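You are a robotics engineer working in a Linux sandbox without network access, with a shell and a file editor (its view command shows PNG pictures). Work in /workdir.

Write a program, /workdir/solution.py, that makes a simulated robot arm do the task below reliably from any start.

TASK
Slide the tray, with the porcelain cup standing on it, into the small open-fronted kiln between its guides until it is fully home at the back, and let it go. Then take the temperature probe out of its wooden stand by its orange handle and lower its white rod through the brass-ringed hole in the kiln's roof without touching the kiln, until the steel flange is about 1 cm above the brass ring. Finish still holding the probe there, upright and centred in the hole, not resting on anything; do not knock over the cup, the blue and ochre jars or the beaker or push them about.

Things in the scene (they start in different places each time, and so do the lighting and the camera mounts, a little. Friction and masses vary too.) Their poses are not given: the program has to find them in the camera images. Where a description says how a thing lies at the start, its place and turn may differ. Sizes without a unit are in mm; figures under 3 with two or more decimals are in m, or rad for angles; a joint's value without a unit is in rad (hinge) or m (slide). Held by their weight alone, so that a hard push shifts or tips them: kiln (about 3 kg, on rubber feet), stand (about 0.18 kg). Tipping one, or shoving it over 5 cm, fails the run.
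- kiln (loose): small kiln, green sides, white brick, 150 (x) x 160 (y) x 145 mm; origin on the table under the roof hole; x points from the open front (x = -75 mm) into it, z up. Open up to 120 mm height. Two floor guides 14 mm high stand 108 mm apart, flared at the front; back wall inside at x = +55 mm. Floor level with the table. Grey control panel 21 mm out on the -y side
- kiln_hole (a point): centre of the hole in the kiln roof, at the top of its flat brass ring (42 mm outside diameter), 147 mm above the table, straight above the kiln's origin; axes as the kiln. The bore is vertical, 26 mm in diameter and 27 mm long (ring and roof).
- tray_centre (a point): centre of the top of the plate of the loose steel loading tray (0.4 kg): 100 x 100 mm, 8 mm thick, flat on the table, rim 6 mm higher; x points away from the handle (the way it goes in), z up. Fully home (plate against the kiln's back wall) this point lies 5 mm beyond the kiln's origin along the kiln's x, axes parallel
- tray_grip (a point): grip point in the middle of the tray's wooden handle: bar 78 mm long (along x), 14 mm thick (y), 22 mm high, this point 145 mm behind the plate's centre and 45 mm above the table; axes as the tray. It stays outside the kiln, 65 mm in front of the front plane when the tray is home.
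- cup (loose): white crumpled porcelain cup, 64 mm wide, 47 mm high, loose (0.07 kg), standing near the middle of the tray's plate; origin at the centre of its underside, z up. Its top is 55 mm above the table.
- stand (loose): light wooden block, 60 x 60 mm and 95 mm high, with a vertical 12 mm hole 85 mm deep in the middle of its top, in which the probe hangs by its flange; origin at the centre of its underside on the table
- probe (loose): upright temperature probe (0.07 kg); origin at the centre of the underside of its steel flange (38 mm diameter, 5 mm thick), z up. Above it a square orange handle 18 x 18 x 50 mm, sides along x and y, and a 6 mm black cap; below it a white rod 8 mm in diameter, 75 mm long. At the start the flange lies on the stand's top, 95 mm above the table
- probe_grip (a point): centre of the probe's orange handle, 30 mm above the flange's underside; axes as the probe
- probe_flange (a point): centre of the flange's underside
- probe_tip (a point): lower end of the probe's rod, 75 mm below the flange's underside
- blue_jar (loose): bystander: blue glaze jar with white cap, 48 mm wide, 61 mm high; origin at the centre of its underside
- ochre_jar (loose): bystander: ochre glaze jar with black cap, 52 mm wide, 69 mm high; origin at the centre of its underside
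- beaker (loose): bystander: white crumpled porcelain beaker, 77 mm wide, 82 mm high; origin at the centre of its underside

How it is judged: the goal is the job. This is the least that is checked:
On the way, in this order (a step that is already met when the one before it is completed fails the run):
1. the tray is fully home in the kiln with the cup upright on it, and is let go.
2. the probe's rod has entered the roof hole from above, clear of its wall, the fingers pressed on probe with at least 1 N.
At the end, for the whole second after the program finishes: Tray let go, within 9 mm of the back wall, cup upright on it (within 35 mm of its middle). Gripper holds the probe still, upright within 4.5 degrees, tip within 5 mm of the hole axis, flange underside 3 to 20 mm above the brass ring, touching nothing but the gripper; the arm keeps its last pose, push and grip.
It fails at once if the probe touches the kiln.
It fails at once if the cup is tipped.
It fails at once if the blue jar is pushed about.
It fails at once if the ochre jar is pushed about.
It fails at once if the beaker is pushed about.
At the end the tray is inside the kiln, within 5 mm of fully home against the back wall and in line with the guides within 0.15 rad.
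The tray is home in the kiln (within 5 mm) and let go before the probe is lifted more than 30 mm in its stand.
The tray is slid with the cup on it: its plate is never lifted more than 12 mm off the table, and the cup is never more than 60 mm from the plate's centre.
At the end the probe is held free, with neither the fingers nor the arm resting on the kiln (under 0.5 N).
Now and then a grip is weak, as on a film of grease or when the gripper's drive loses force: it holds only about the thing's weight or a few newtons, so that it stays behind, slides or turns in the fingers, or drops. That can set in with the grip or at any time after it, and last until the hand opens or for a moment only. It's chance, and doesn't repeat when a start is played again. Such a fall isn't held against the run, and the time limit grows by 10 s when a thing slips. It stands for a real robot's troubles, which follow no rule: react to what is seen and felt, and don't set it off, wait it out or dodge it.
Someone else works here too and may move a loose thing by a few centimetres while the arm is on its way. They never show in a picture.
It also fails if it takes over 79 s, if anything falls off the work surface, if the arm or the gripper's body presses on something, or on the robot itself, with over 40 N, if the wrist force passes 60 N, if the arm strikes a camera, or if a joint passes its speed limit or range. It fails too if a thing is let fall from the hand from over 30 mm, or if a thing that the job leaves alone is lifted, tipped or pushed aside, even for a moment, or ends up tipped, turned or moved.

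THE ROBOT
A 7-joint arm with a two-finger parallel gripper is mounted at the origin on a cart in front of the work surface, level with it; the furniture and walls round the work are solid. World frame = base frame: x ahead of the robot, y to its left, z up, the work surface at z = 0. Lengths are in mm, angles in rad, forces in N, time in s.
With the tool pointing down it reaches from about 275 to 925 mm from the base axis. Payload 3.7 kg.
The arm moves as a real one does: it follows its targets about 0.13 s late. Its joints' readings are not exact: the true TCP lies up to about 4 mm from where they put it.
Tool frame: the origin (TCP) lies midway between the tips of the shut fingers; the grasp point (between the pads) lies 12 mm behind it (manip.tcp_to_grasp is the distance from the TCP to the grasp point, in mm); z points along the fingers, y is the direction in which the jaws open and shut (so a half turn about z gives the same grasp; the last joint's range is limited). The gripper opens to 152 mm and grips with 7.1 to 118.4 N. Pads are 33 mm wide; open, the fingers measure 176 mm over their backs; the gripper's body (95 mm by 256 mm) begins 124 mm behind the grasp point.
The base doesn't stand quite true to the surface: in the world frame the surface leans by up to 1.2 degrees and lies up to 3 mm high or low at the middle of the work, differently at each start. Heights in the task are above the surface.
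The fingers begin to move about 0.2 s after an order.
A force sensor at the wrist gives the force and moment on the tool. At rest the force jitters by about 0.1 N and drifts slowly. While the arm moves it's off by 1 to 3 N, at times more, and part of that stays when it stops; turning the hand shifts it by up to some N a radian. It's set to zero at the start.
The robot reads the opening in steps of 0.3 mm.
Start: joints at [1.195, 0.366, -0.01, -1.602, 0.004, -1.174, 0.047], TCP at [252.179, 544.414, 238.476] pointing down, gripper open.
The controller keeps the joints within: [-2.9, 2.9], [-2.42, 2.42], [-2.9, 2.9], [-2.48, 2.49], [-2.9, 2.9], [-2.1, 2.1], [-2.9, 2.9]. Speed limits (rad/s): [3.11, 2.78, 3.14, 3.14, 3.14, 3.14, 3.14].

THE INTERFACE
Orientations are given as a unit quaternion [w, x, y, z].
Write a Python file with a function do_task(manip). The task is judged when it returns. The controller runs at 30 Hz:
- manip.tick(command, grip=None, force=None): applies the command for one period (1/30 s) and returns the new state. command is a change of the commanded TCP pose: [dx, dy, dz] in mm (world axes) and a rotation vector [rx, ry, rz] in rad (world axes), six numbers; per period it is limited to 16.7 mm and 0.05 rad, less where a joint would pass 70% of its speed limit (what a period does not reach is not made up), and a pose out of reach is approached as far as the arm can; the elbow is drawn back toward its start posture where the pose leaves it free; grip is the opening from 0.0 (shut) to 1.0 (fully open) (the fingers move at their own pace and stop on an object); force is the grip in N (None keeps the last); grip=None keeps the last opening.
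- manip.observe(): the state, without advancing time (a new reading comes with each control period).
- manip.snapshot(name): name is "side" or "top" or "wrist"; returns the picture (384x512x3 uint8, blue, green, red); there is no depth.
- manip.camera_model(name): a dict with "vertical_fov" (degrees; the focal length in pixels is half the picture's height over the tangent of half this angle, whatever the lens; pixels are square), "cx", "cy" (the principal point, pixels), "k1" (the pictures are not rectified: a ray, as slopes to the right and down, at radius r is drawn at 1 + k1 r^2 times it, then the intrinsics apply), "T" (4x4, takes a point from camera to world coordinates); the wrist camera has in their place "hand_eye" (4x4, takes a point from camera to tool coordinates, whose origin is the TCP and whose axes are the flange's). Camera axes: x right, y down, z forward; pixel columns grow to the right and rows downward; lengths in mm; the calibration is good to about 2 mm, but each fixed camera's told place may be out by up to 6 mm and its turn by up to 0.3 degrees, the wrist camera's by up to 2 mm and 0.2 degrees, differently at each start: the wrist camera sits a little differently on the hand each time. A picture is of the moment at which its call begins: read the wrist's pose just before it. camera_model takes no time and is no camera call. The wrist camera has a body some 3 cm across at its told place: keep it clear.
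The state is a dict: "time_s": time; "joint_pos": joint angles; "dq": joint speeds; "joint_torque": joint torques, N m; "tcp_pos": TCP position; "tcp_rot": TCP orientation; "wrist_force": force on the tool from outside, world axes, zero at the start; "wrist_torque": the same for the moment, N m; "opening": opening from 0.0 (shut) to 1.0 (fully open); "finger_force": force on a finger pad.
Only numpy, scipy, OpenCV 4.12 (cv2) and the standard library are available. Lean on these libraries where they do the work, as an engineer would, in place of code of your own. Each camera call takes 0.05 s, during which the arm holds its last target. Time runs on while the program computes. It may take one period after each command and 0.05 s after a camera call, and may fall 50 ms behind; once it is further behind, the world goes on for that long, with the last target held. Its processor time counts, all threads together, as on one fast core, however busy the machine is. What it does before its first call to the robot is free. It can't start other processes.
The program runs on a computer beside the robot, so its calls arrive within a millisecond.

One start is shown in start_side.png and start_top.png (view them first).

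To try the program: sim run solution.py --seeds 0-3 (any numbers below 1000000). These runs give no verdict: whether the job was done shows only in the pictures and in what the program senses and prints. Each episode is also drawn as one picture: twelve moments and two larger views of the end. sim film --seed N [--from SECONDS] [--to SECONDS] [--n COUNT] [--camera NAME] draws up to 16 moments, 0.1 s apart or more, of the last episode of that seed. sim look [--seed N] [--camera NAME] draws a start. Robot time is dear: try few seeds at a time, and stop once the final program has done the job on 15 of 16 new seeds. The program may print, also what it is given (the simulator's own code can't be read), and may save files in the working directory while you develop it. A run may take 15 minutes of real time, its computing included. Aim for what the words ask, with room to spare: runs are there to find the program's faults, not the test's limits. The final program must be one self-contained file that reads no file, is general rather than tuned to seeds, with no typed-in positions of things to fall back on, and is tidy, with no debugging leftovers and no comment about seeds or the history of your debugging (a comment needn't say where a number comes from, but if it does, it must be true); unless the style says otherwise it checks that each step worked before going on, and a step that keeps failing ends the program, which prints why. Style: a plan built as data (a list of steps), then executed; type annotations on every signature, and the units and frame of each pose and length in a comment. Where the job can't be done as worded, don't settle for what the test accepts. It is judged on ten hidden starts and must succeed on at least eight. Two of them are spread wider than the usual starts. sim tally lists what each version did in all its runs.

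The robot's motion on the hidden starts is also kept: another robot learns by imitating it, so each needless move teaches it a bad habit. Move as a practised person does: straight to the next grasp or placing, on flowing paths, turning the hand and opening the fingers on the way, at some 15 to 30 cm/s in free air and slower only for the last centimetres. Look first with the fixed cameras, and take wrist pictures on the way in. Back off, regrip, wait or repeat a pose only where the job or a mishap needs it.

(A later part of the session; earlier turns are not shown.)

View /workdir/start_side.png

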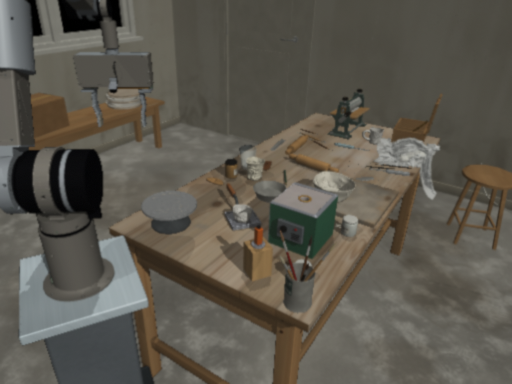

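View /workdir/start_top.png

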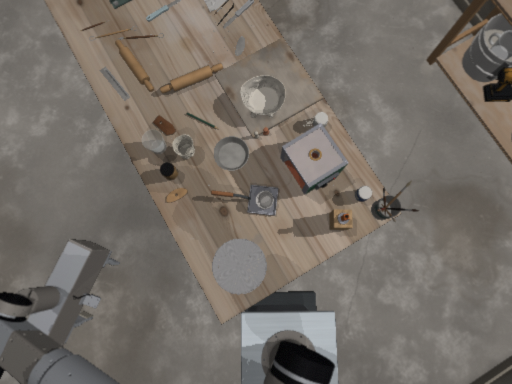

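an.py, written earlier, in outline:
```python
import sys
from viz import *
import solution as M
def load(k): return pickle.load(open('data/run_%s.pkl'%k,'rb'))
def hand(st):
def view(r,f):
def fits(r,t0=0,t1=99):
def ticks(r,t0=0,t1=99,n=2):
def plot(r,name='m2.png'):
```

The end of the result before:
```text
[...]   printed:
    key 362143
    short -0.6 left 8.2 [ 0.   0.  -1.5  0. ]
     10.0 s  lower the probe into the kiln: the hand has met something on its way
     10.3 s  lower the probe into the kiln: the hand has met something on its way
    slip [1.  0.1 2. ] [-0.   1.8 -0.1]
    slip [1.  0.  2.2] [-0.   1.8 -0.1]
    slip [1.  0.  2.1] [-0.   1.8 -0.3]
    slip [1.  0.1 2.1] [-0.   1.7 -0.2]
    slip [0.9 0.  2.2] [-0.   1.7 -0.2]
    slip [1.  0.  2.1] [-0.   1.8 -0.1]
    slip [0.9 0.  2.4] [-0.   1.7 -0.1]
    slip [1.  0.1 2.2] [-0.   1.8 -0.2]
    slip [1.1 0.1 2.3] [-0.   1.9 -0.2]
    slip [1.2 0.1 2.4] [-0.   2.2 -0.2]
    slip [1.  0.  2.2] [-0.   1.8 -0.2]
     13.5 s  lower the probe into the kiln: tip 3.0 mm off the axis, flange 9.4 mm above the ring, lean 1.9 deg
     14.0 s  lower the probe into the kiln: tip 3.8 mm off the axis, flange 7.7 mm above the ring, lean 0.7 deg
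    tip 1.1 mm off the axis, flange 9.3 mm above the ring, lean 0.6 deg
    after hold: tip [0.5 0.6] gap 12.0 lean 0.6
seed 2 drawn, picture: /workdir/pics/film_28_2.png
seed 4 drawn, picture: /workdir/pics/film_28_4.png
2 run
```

```bash
cd /workdir; python3 -c "
from an import *
r=load(362143);fits(r,8.5,15);ticks(r,9.2,10.9,1);print();ticks(r,12.6,15.3,2);plot(r)
r=load(324749);fits(r,6,9);ticks(r,6.5,7.6,1)
"
```

```text
29 8.63 wri CAP+FLA+BLO PROB [ 402.54 -157.43   97.78   81.29] 129 1.00 hand [ 32.1  50.4 118.1] yaw -9.0 pitch 0.3
30 8.63 wri CAP+HAN+FLA PROB [ 402.93 -157.32   97.78  -96.17] 128 0.99 hand [ 32.   50.  118.1] yaw 6.4 pitch 0.3
31 8.63 wri CAP+HAN+FLA PROB [ 402.9  -157.21   97.78 -103.62] 121 0.92 hand [ 31.9  50.  118.1] yaw 13.9 pitch 0.3
32 8.63 wri CAP+HAN+FLA PROB [ 402.96 -157.25   97.78  -90.38] 124 0.97 hand [ 31.9  50.  118.1] yaw 0.7 pitch 0.3
33 8.92 wri CAP+FLA+BLO PROB [ 403.21 -157.16   99.41   80.99] 124 0.97 hand [ 4.1  8.1 99. ] yaw -2.9 pitch 0.2
34 8.92 wri CAP+HAN+FLA PROB [ 403.58 -156.94   99.41  -95.8 ] 128 0.99 hand [ 3.9  7.7 99. ] yaw -0.3 pitch 0.2
35 8.92 wri CAP+HAN+FLA PROB [ 403.61 -156.95   99.41  -98.52] 119 0.94 hand [ 3.9  7.7 99. ] yaw 2.4 pitch 0.2
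36 8.92 wri CAP+HAN+FLA PROB [ 403.32 -156.94   99.41  -85.31] 109 0.84 hand [ 3.9  8.  99. ] yaw -10.8 pitch 0.2
37 9.20 wri CAP+FLA+BLO PROB [ 403.46 -157.04   99.94   80.92] 107 0.88 hand [-4.6  0.3 49.2] yaw -2.1 pitch 0.2
38 9.20 wri CAP+HAN+FLA PROB [ 404.01 -156.83   99.94  -95.96] 127 0.95 hand [-4.9 -0.2 49.3] yaw -1.1 pitch 0.2
39 9.20 wri CAP+HAN+FLA PROB [ 404.04 -156.81   99.94 -102.26] 120 0.90 hand [-4.9 -0.2 49.3] yaw 5.2 pitch 0.2
40 9.20 wri CAP+HAN+FLA PROB [ 403.81 -156.8    99.94  -87.47] 116 0.87 hand [-4.9  0.  49.3] yaw -9.6 pitch 0.2
41 9.92 wri CAP+HAN+FLA PROB [ 403.7  -156.86   99.94  -96.29] 88 0.95 hand [ 1.5  0.7 16.8] yaw 0.2 pitch -0.6
42 10.50 wri CAP+HAN+FLA PROB [ 402.03 -154.99  101.21  -96.21] 92 0.96 hand [ 1.5  0.8 16.8] yaw 0.0 pitch -0.5
43 10.75 wri CAP+HAN+FLA PROB [ 401.47 -156.17  119.94  -96.11] 91 0.95 hand [ 2.5  0.8 18.8] yaw 0.1 pitch -2.3
44 11.00 wri CAP+HAN+FLA PROB [ 402.13 -157.34  155.92  -96.19] 92 0.97 hand [ 2.5  0.8 19. ] yaw 0.1 pitch -2.4
45 11.25 wri CAP+HAN+FLA PROB [ 406.37 -158.42  215.66  -96.15] 90 0.94 hand [ 2.5  0.8 18.9] yaw -0.1 pitch -2.3
46 11.50 wri CAP+HAN+FLA PROB [ 444.22 -157.6   263.65  -96.03] 91 0.95 hand [ 2.4  0.8 18.9] yaw -0.0 pitch -2.3
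47 11.75 wri CAP+HAN+FLA PROB [ 505.02 -159.02  270.71  -95.9 ] 89 0.93 hand [ 2.4  0.8 19. ] yaw -0.0 pitch -2.2
48 11.75 wri RIN+PAN+BOD KILN [ 635.39 -155.35    1.31  -67.26] 115 0.91 hand [ -14.  -125.2  290. ] yaw -28.6 pitch -0.1
49 12.00 wri CAP+HAN+FLA PROB [ 558.98 -158.39  270.8   -96.03] 82 0.85 hand [ 2.5  0.8 18.9] yaw 0.1 pitch -2.4
50 12.00 wri RIN+PAN+BOD KILN [ 635.35 -155.58    1.73  -67.22] 113 0.96 hand [ -7.4 -71.9 288.8] yaw -28.7 pitch -0.2
51 12.25 wri CAP+HAN+FLA PROB [ 604.6  -155.8   270.47  -96.07] 88 0.92 hand [ 2.4  0.8 19.2] yaw 0.1 pitch -2.2
52 12.25 wri RIN+PAN+BOD KILN [ 635.48 -155.61    2.07  -67.38] 100 1.00 hand [  1.2 -26.6 288. ] yaw -28.6 pitch -0.5
53 12.50 wri CAP+HAN+FLA PROB [ 633.21 -155.64  248.22  -95.97] 85 0.89 hand [ 2.5  0.8 19. ] yaw 0.0 pitch -2.3
54 12.50 wri RIN+PAN+BOD KILN [ 635.55 -155.79    2.63  -67.32] 94 1.00 hand [  4.5  -0.2 264.6] yaw -28.6 pitch -0.5
55 12.75 wri CAP+HAN+FLA PROB [ 637.15 -156.8   209.32  -96.01] 87 0.92 hand [ 2.6  0.8 19.1] yaw -0.0 pitch -2.5
56 12.75 wri RIN+PAN+BOD KILN [ 635.72 -155.75    2.5   -67.3 ] 87 0.96 hand [  3.3   3.3 225.9] yaw -28.7 pitch -0.4
57 13.00 wri CAP+HAN+FLA PROB [ 636.06 -156.76  180.7   -96.03] 83 0.86 hand [ 2.7  0.8 19.2] yaw -0.0 pitch -2.7
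58 13.00 wri RIN+PAN+BOD KILN [ 635.77 -155.74    2.58  -67.31] 87 0.96 hand [  3.1   1.6 197.3] yaw -28.7 pitch -0.5
59 13.48 wri CAP+HAN+FLA PROB [ 635.92 -156.34  158.84  -95.92] 91 0.95 hand [ 2.5  0.8 19. ] yaw -0.0 pitch -2.4
60 13.48 wri RIN+PAN+BOD KILN [ 635.84 -155.78    2.43  -67.29] 77 0.95 hand [  3.3   1.  175.5] yaw -28.6 pitch -0.5
61 14.03 wri CAP+HAN+FLA PROB [ 633.1  -156.43  157.11  -95.98] 91 0.95 hand [ 2.4  0.8 19. ] yaw -0.0 pitch -2.3
62 14.03 wri RIN+PAN+BOD KILN [ 635.49 -154.8     2.37  -67.39] 79 0.98 hand [  5.1  -2.3 173.7] yaw -28.6 pitch -1.7
63 14.35 wri CAP+HAN+FLA PROB [ 634.82 -154.32  158.66  -95.82] 91 0.96 hand [ 2.5  0.8 19. ] yaw -0.1 pitch -2.4
64 14.35 wri RIN+PAN+BOD KILN [ 635.58 -155.02    2.33  -67.36] 85 1.00 hand [  8.3  -0.4 175.2] yaw -28.6 pitch -1.9
9.20 [ 402.8 -161.4  149.2] v 172 miss [-0.2  3.6 -2.9] trim [0. 0. 0.] F [-0.   0.9  0. ] gap 47.9 ff 0.0
9.28 [ 402.6 -161.1  136.8] v 149 miss [ 0.1  3.8 -1.1] trim [0. 0. 0.] F [ 1.7  0.1 -2.3] gap 47.9 ff 0.0
9.32 [ 402.5 -160.8  133.2] v 108 miss [ 0.5  3.7 -2.8] trim [0. 0. 0.] F [ 0.6  0.9 -0.6] gap 47.9 ff 0.0
9.35 [ 402.7 -160.5  130.1] v  94 miss [ 0.7  3.5 -2.8] trim [0. 0. 0.] F [0.6 0.7 0.3] gap 47.9 ff 0.0
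9.38 [ 403.  -160.1  127.3] v  86 miss [ 0.5  3.2 -2.5] trim [0. 0. 0.] F [ 0.8  0.6 -0.4] gap 47.9 ff 0.0
9.42 [ 403.3 -159.6  124.8] v  76 miss [ 0.2  2.8 -2.3] trim [0. 0. 0.] F [ 0.8  1.2 -0.8] gap 47.9 ff 0.0
9.45 [ 403.5 -159.1  122.7] v  65 miss [ 0.   2.4 -2.8] trim [0. 0. 0.] F [ 1.1  0.7 -0.5] gap 47.9 ff 0.0
9.48 [ 403.6 -158.7  121.1] v  52 miss [-0.1  2.  -2.7] trim [0. 0. 0.] F [ 1.2  0.8 -0.2] gap 47.9 ff 0.0
9.52 [ 403.7 -158.2  119.8] v  40 miss [-0.2  1.5 -1.9] trim [0. 0. 0.] F [ 1.3  0.4 -0.5] gap 47.9 ff 0.0
9.55 [ 403.9 -157.8  119. ] v  29 miss [-0.2  1.1 -2. ] trim [0. 0. 0.] F [1.2 0.8 0. ] gap 47.9 ff 0.0
9.58 [ 404.  -157.5  118.4] v  21 miss [-0.3  0.8 -2. ] trim [0. 0. 0.] F [1.1 0.5 0.1] gap 47.9 ff 0.0
9.62 [ 404.2 -157.2  118. ] v  15 miss [-0.4  0.5 -1.9] trim [0. 0. 0.] F [ 1.   0.4 -0. ] gap 47.9 ff 0.0
9.65 [ 404.3 -156.9  117.8] v  11 miss [-0.5  0.2 -1.8] trim [0. 0. 0.] F [1.1 0.3 0.2] gap 47.9 ff 0.0
9.68 [ 404.4 -156.7  117.7] v  10 miss [-0.6 -0.1 -1.7] trim [0. 0. 0.] F [1.1 0.5 0.3] gap 47.9 ff 0.0
9.72 [ 404.5 -156.4  117.5] v   9 miss [-0.7 -0.3 -1.6] trim [0. 0. 0.] F [1.  0.5 0.1] gap 45.4 ff 0.0
9.75 [ 404.5 -156.2  117.3] v   8 miss [-0.7 -0.5 -1.5] trim [0. 0. 0.] F [1.  0.5 0.1] gap 40.4 ff 0.0
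9.78 [ 404.5 -156.   117.2] v   8 miss [-0.7 -0.8 -1.3] trim [0. 0. 0.] F [1.  0.3 0.1] gap 34.0 ff 0.0
9.82 [ 404.5 -155.8  117. ] v   8 miss [-0.7 -1.  -1.2] trim [0. 0. 0.] F [ 1.2  0.2 -0.1] gap 27.2 ff 0.0
9.85 [ 404.5 -155.6  116.9] v   7 miss [-0.7 -1.2 -1. ] trim [0. 0. 0.] F [ 1.   0.1 -0.1] gap 19.9 ff 0.0
9.88 [ 404.5 -155.5  116.8] v   4 miss [-0.7 -1.4 -0.9] trim [0. 0. 0.] F [-1.3 -0.2 10.4] gap 17.7 ff 39.9
9.92 [ 404.6 -155.5  116.8] v   2 miss [-0.8 -1.5 -0.8] trim [0. 0. 0.] F [-2.3 -1.1 15.3] gap 17.7 ff 39.9
10.00 [ 404.6 -155.6  116.7] v   2 miss [-0.8 -1.5 -0.8] trim [0. 0. 0.] F [-4.5  3.1 27.1] gap 17.7 ff 40.0
10.03 [ 404.7 -155.6  116.7] v   1 miss [-0.9 -1.4 -0.7] trim [0. 0. 0.] F [-5.9  3.6 31.1] gap 17.7 ff 40.0
10.07 [ 404.7 -155.6  116.7] v   1 miss [-0.9 -1.4 -0.7] trim [0. 0. 0.] F [-7.5  3.5 35.3] gap 17.9 ff 40.0
10.10 [ 404.8 -155.6  116.7] v   2 miss [-1.  -1.4 -0.6] trim [0. 0. 0.] F [-9.2  2.7 38.6] gap 17.9 ff 40.1
10.13 [ 404.7 -155.5  116.7] v   2 miss [-0.9 -1.2 -0.4] trim [0. 0. 0.] F [-7.9  0.6 38.2] gap 17.7 ff 40.0
10.17 [ 404.6 -155.5  116.7] v   2 miss [-0.6 -0.9 -0.1] trim [0. 0. 0.] F [-4.8 -0.6 37.7] gap 17.7 ff 40.0
10.20 [ 404.6 -155.5  116.7] v   2 miss [-0.3 -0.5  0.3] trim [0. 0. 0.] F [-0.7 -1.7 34.2] gap 17.7 ff 40.0
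10.23 [ 404.4 -155.4  116.8] v   7 miss [-0.2 -0.5  1.1] trim [0. 0. 0.] F [ 2.6 -2.9 12.6] gap 17.7 ff 39.9
10.27 [ 403.6 -154.7  117.1] v  33 miss [-0.  -0.6  2.2] trim [0. 0. 0.] F [ 0.2  1.8 -2.4] gap 17.7 ff 39.9
10.30 [ 402.9 -154.3  117.5] v  28 miss [ 1.1 -0.9  3.2] trim [0. 0. 0.] F [-1.3  1.2  0.9] gap 17.7 ff 39.9
10.33 [ 403.1 -154.2  117.4] v   8 miss [ 1.7 -1.4  4.3] trim [0. 0. 0.] F [ 1.7 -0.2 -1. ] gap 17.7 ff 39.9
10.37 [ 403.2 -154.2  117.3] v   5 miss [ 1.5 -1.4  5. ] trim [0. 0. 0.] F [ 0.6  0.5 -0.6] gap 17.7 ff 39.9
10.40 [ 403.3 -154.1  117.2] v   4 miss [ 1.3 -1.4  3.3] trim [0. 0. 0.] F [-0.   1.1 -0.5] gap 17.7 ff 39.9
10.43 [ 403.5 -154.1  117.2] v   5 miss [ 1.2 -1.4  2.1] trim [0. 0. 0.] F [ 1.   0.3 -0.7] gap 17.7 ff 39.9
10.47 [ 403.6 -154.1  117.4] v   7 miss [ 1.  -1.3  2.6] trim [0. 0. 0.] F [ 1.2 -0.1 -1.4] gap 17.7 ff 39.9
10.50 [ 403.  -153.7  118. ] v  27 miss [ 0.9 -1.4  4. ] trim [0. 0. 0.] F [ 0.9 -0.  -1.7] gap 17.9 ff 22.5
10.58 [ 400.4 -152.8  122.4] v  62 miss [ 1.4 -1.6  2.4] trim [0. 0. 0.] F [-0.2  0.9 -2. ] gap 17.7 ff 40.0
10.62 [ 400.5 -153.   124.9] v  76 miss [ 4.  -2.6  2.9] trim [0. 0. 0.] F [-0.   0.9 -1.8] gap 17.7 ff 40.0
10.65 [ 400.8 -153.2  127.9] v  90 miss [ 4.  -2.4  2.2] trim [0. 0. 0.] F [ 0.1  0.2 -1.6] gap 17.7 ff 40.0
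10.68 [ 401.4 -153.5  131.3] v 103 miss [ 3.6 -2.2  1.2] trim [0. 0. 0.] F [ 0.1  0.4 -0.7] gap 17.7 ff 40.0
10.72 [ 402.  -153.8  134.9] v 110 miss [ 3.1 -1.9  0.2] trim [0. 0. 0.] F [ 0.9 -0.2 -1.4] gap 17.7 ff 40.0
10.75 [ 402.6 -154.   138.7] v 117 miss [ 2.5 -1.6 -0.2] trim [0. 0. 0.] F [ 0.8  0.  -2. ] gap 17.7 ff 40.0
10.83 [ 403.3 -154.3  149.6] v 131 miss [ 1.9 -1.4 -0.9] trim [0. 0. 0.] F [ 0.9  0.9 -0.3] gap 17.7 ff 40.0
10.87 [ 403.7 -154.6  153.7] v 125 miss [ 1.1 -1.1 -2.1] trim [0. 0. 0.] F [ 0.7  0.9 -1.5] gap 17.7 ff 40.0
10.90 [ 403.6 -154.7  158.2] v 135 miss [ 0.7 -0.8 -2.6] trim [0. 0. 0.] F [-0.1  1.1 -1.8] gap 17.7 ff 40.0

12.65 [ 639.2 -154.3  243.3] v 152 miss [-3.4 -0.1 -2.6] trim [0. 0. 0.] F [ 1.8  1.1 -0.3] gap 17.7 ff 40.0
12.72 [ 638.5 -154.5  233.2] v 150 miss [-2.5  0.1 -0.9] trim [0. 0. 0.] F [ 0.4  1.1 -0.8] gap 17.7 ff 40.0
12.83 [ 637.4 -154.4  217. ] v 137 miss [-1.7  0.1 -1.2] trim [0. 0. 0.] F [ 1.5  0.8 -2.7] gap 17.7 ff 40.0
12.90 [ 637.  -154.3  209.8] v 104 miss [-0.7 -0.1 -0. ] trim [0. 0. 0.] F [ 0.7  0.5 -0.3] gap 17.7 ff 40.0
12.97 [ 637.1 -154.4  203.1] v 100 miss [-0.7 -0.1  0.9] trim [0. 0. 0.] F [ 0.8  0.7 -0.1] gap 17.7 ff 40.0
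13.08 [ 637.  -154.2  192.2] v  93 miss [-0.7 -0.2  0.3] trim [0. 0. 0.] F [ 0.8  1.1 -1.5] gap 17.7 ff 40.0
13.15 [ 636.8 -154.1  187.4] v  69 miss [-0.3 -0.4  0.7] trim [0. 0. 0.] F [ 0.7  0.5 -1. ] gap 17.7 ff 40.0
13.22 [ 636.9 -154.   183.2] v  61 miss [-0.4 -0.4  1. ] trim [0. 0. 0.] F [ 1.   1.1 -1.4] gap 17.7 ff 40.0
13.28 [ 636.7 -153.8  180.1] v  41 miss [-0.3 -0.6  0.3] trim [0. 0. 0.] F [ 0.9  1.4 -0.9] gap 17.7 ff 40.0
13.35 [ 636.7 -153.6  178.5] v  19 miss [-0.2 -0.8  0.3] trim [0. 0. 0.] F [ 0.3  1.  -0.6] gap 17.7 ff 40.0
13.42 [ 636.8 -154.   178.1] v   8 miss [-0.2 -0.8 -0.2] trim [0. 0. 0.] F [ 0.8  0.9 -0.3] gap 17.7 ff 40.0
13.48 [ 636.9 -154.1  177.9] v   3 miss [-0.3 -0.5 -0.4] trim [0. 0. 0.] F [ 0.8  0.9 -0.5] gap 17.7 ff 40.0
13.60 [ 636.9 -154.1  177.6] v   2 miss [-0.3 -0.4 -0.3] trim [0. 0. 0.] F [ 0.5  1.1 -0.6] gap 17.7 ff 40.0
13.67 [ 637.  -154.2  177.5] v   6 miss [-0.4 -0.4 -0.2] trim [0. 0. 0.] F [ 0.8  1.5 -0.3] gap 17.7 ff 40.0
13.73 [ 637.1 -155.1  177.3] v  17 miss [-0.4  0.4  0.9] trim [0. 0. 0.] F [ 0.8  1.2 -0.6] gap 17.7 ff 40.0
13.80 [ 636.7 -156.2  177.1] v  14 miss [-0.3  1.9  1.7] trim [0. 0. 0.] F [ 1.2 -0.4 -0.5] gap 17.7 ff 40.0
13.87 [ 635.5 -155.6  176.6] v  21 miss [0.7 2.  2.6] trim [0. 0. 0.] F [ 0.8  0.6 -1. ] gap 17.7 ff 40.0
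13.93 [ 634.6 -155.2  176.4] v  12 miss [1.8 1.4 3. ] trim [0. 0. 0.] F [ 0.7  0.6 -0.6] gap 17.7 ff 40.0
14.00 [ 634.3 -154.9  176.2] v   7 miss [2.4 1.  3.3] trim [0. 0. 0.] F [ 0.9  0.7 -0.5] gap 17.7 ff 40.0
14.12 [ 634.2 -154.   176.1] v   7 miss [2.6 0.6 3.4] trim [0. 0. 0.] F [ 0.2  1.  -1.3] gap 17.7 ff 40.0
14.18 [ 634.9 -153.6  176.5] v  15 miss [ 2.3 -0.2  3.3] trim [0. 0. 0.] F [ 1.2  0.5 -0.3] gap 17.7 ff 40.0
14.25 [ 635.4 -153.   176.6] v  10 miss [ 1.5 -0.4  3. ] trim [0. 0. 0.] F [ 1.   0.8 -1.4] gap 17.7 ff 40.0
14.32 [ 635.7 -152.6  177.3] v  14 miss [ 1.  -0.5  2.6] trim [0. 0. 0.] F [ 0.8  0.9 -1. ] gap 17.7 ff 40.0
19 6.06 top RIN+PAN+BOD KILN [658.8  -70.1   -1.71 -67.23] 109 0.96 hand [260.7   1.7  34.5] yaw -0.3 pitch 0.1
20 6.28 wri HAN+PLA TRAY [623.3   16.19  -1.04 -67.35] 78 0.97 hand [143.3   1.2  31.2] yaw -0.1 pitch 0.1
21 6.49 top RIN+PAN+BOD KILN [658.8  -70.08  -1.71 -67.23] 109 0.96 hand [212.6   2.2  30.6] yaw -0.2 pitch 0.1
22 6.71 wri HAN+PLA TRAY [642.99 -27.68  -3.01 -67.25] 53 0.79 hand [143.6   1.1  31.3] yaw -0.2 pitch 0.1
23 6.71 wri HAN+PLA TRAY [642.99 -27.67  -3.01 -67.25] 53 0.79 hand [143.6   1.1  31.3] yaw -0.2 pitch 0.1
24 6.92 wri RIN+PAN+BOD KILN [661.01 -69.14  -1.71 -67.58] 17 0.27 hand [165.    0.1  30.1] yaw 0.2 pitch 0.1
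25 6.92 wri RIN+PAN+BOD KILN [651.06 -45.09  -1.71 -67.66] 24 0.23 hand [138.9   0.   30. ] yaw 0.2 pitch 0.1
26 6.92 wri HAN+PLA TRAY [652.42 -49.43  -2.98 -67.  ] 31 1.00 hand [143.5   0.5  31.3] yaw -0.4 pitch 0.1
27 7.17 wri RIN+PAN+BOD KILN [615.06  41.88  -1.71 -67.57] 14 0.12 hand [31.5 -0.7 29.6] yaw 0.3 pitch -0.1
28 7.17 wri RIN+PAN+BOD KILN [654.52 -53.68  -1.71 -67.66] 28 0.24 hand [134.9  -0.2  29.5] yaw 0.3 pitch -0.1
29 7.17 wri HAN+PLA TRAY [657.19 -61.86  -3.09 -66.94] 31 0.97 hand [143.4   0.5  30.8] yaw -0.4 pitch -0.1
30 7.28 wri RIN+PAN+BOD KILN [654.91 -54.63  -1.71 -67.65] 29 0.25 hand [134.8  -0.2  29.6] yaw 0.3 pitch -0.1
31 7.28 wri RIN+PAN+BOD KILN [654.9  -54.62  -1.71 -67.65] 29 0.25 hand [134.8  -0.2  29.6] yaw 0.3 pitch -0.1
32 7.28 wri HAN+PLA TRAY [657.7  -62.92  -2.98 -66.96] 32 1.00 hand [143.5   0.4  30.9] yaw -0.4 pitch -0.1
33 8.11 wri RIN+PAN+BOD KILN [660.31 -67.05  -1.71 -67.39] 14 0.30 hand [178.7   2.5  29.7] yaw 0.4 pitch 0.1
34 8.11 wri RIN+PAN+BOD KILN [651.74 -59.81  -1.71 -66.95] 28 0.56 hand [168.7   7.6  29.7] yaw 0.0 pitch 0.1
35 8.11 wri HAN+PLA TRAY [648.22 -34.18  -3.38 -66.79] 52 0.85 hand [143.7   0.7  31.3] yaw -0.2 pitch 0.1
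36 8.32 wri RIN+PAN+BOD KILN [660.94 -68.97  -1.71 -67.52] 15 0.25 hand [167.1  -0.3  29.8] yaw 0.6 pitch 0.1
37 8.32 wri RIN+PAN+BOD KILN [656.71 -58.42  -1.71 -67.41] 73 0.82 hand [155.8  -0.6  29.8] yaw 0.5 pitch 0.1
38 8.32 wri HAN+PLA TRAY [651.18 -47.33  -3.27 -66.48] 31 0.97 hand [143.4   0.2  31.3] yaw -0.4 pitch 0.1
39 8.65 wri RIN+PAN+BOD KILN [656.67 -58.4   -1.71 -67.35] 77 0.67 hand [138.3  -1.6  33. ] yaw -0.0 pitch 0.1
40 8.65 wri RIN+PAN+BOD KILN [654.81 -54.41  -1.71 -67.63] 30 0.24 hand [133.9  -1.4  33. ] yaw 0.3 pitch 0.1
41 8.65 wri HAN+PLA TRAY [656.84 -64.09   0.06 -67.02] 32 1.00 hand [143.6   0.5  31.3] yaw -0.3 pitch 0.1
6.58 [583.2 118.4  28.2] v 115 miss [-2.4  1.8 -1.5] trim [0. 0. 0.] F [-0.2  0.8  7.8] gap 13.6 ff 60.0
6.61 [584.6 115.1  28.1] v 108 miss [-2.8  1.7 -1.7] trim [0. 0. 0.] F [-1.3  1.4  7.7] gap 13.6 ff 60.0
6.64 [585.9 111.9  28.1] v 102 miss [-2.8  1.6 -1.7] trim [0. 0. 0.] F [-2.2  2.2  8.4] gap 13.6 ff 60.0
6.67 [587.3 108.7  28. ] v 106 miss [-2.9  2.  -1.7] trim [0. 0. 0.] F [-1.8  2.2  8.3] gap 13.6 ff 60.0
6.71 [588.7 105.3  28. ] v 109 miss [-3.   2.2 -1.8] trim [0. 0. 0.] F [-0.3  2.4  7.9] gap 13.6 ff 60.0
6.79 [592.5  96.3  28. ] v 118 miss [-2.7  1.6 -1.8] trim [0. 0. 0.] F [0.5 0.9 7.4] gap 13.6 ff 60.0
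6.83 [593.8  93.   28. ] v 105 miss [-2.9  1.8 -1.8] trim [0. 0. 0.] F [-0.1  2.   7.7] gap 13.6 ff 60.0
6.86 [595.   89.9  27.9] v 100 miss [-2.8  1.7 -1.8] trim [0. 0. 0.] F [-0.8  2.2  7.6] gap 13.6 ff 60.0
6.89 [596.3  86.6  28. ] v 105 miss [-2.8  2.1 -1.7] trim [0. 0. 0.] F [-0.9  1.9  7.3] gap 13.6 ff 60.0
6.92 [597.6  83.2  28. ] v 110 miss [-2.8  2.3 -1.7] trim [0. 0. 0.] F [-0.7  1.5  6.1] gap 13.6 ff 60.0
7.08 [601.6  72.7  27.9] v  75 miss [-2.5  1.7 -1.7] trim [0. 0. 0.] F [-5.3 12.2  9.9] gap 13.6 ff 60.0
7.11 [601.9  72.   27.9] v  23 miss [-0.9 -0.9 -1.2] trim [0. 0. 0.] F [-5.5 11.8  9.2] gap 13.6 ff 60.0
7.14 [602.1  71.4  27.9] v  18 miss [-0.9 -1.  -1.1] trim [0. 0. 0.] F [-6.  14.8  7.8] gap 13.6 ff 60.0
7.17 [602.3  70.6  27.9] v  25 miss [-0.5 -1.7 -1.1] trim [0. 0. 0.] F [-6.3 13.6  5.9] gap 13.6 ff 60.0
7.41 [602.9  69.7  28. ] v   5 miss [-0.  -2.6 -1. ] trim [0. 0. 0.] F [-1.7  4.2  2.6] gap 13.6 ff 60.0
7.44 [602.9  69.8  28. ] v   0 miss [-0.8  1.6 -0.1] trim [0. 0. 0.] F [-1.3  4.3  2.6] gap 13.6 ff 60.0
7.47 [602.9  69.8  28.1] v   1 miss [-0.9  1.7 -0.1] trim [0. 0. 0.] F [-0.8  3.   2.2] gap 13.6 ff 60.0
7.51 [603.   70.   28.1] v   7 miss [-0.9  1.7 -0.2] trim [0. 0. 0.] F [ 1.7 -0.8  0.6] gap 13.6 ff 60.0
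7.54 [602.8  70.7  28.1] v  24 miss [-1.1  1.8 -0.2] trim [0. 0. 0.] F [-0.4 -3.1  0.6] gap 13.6 ff 60.0
7.58 [602.7  72.5  28.1] v  53 miss [-1.3  1.8 -0.1] trim [0. 0. 0.] F [ 0.2 -3.1  1.4] gap 13.6 ff 60.0
```

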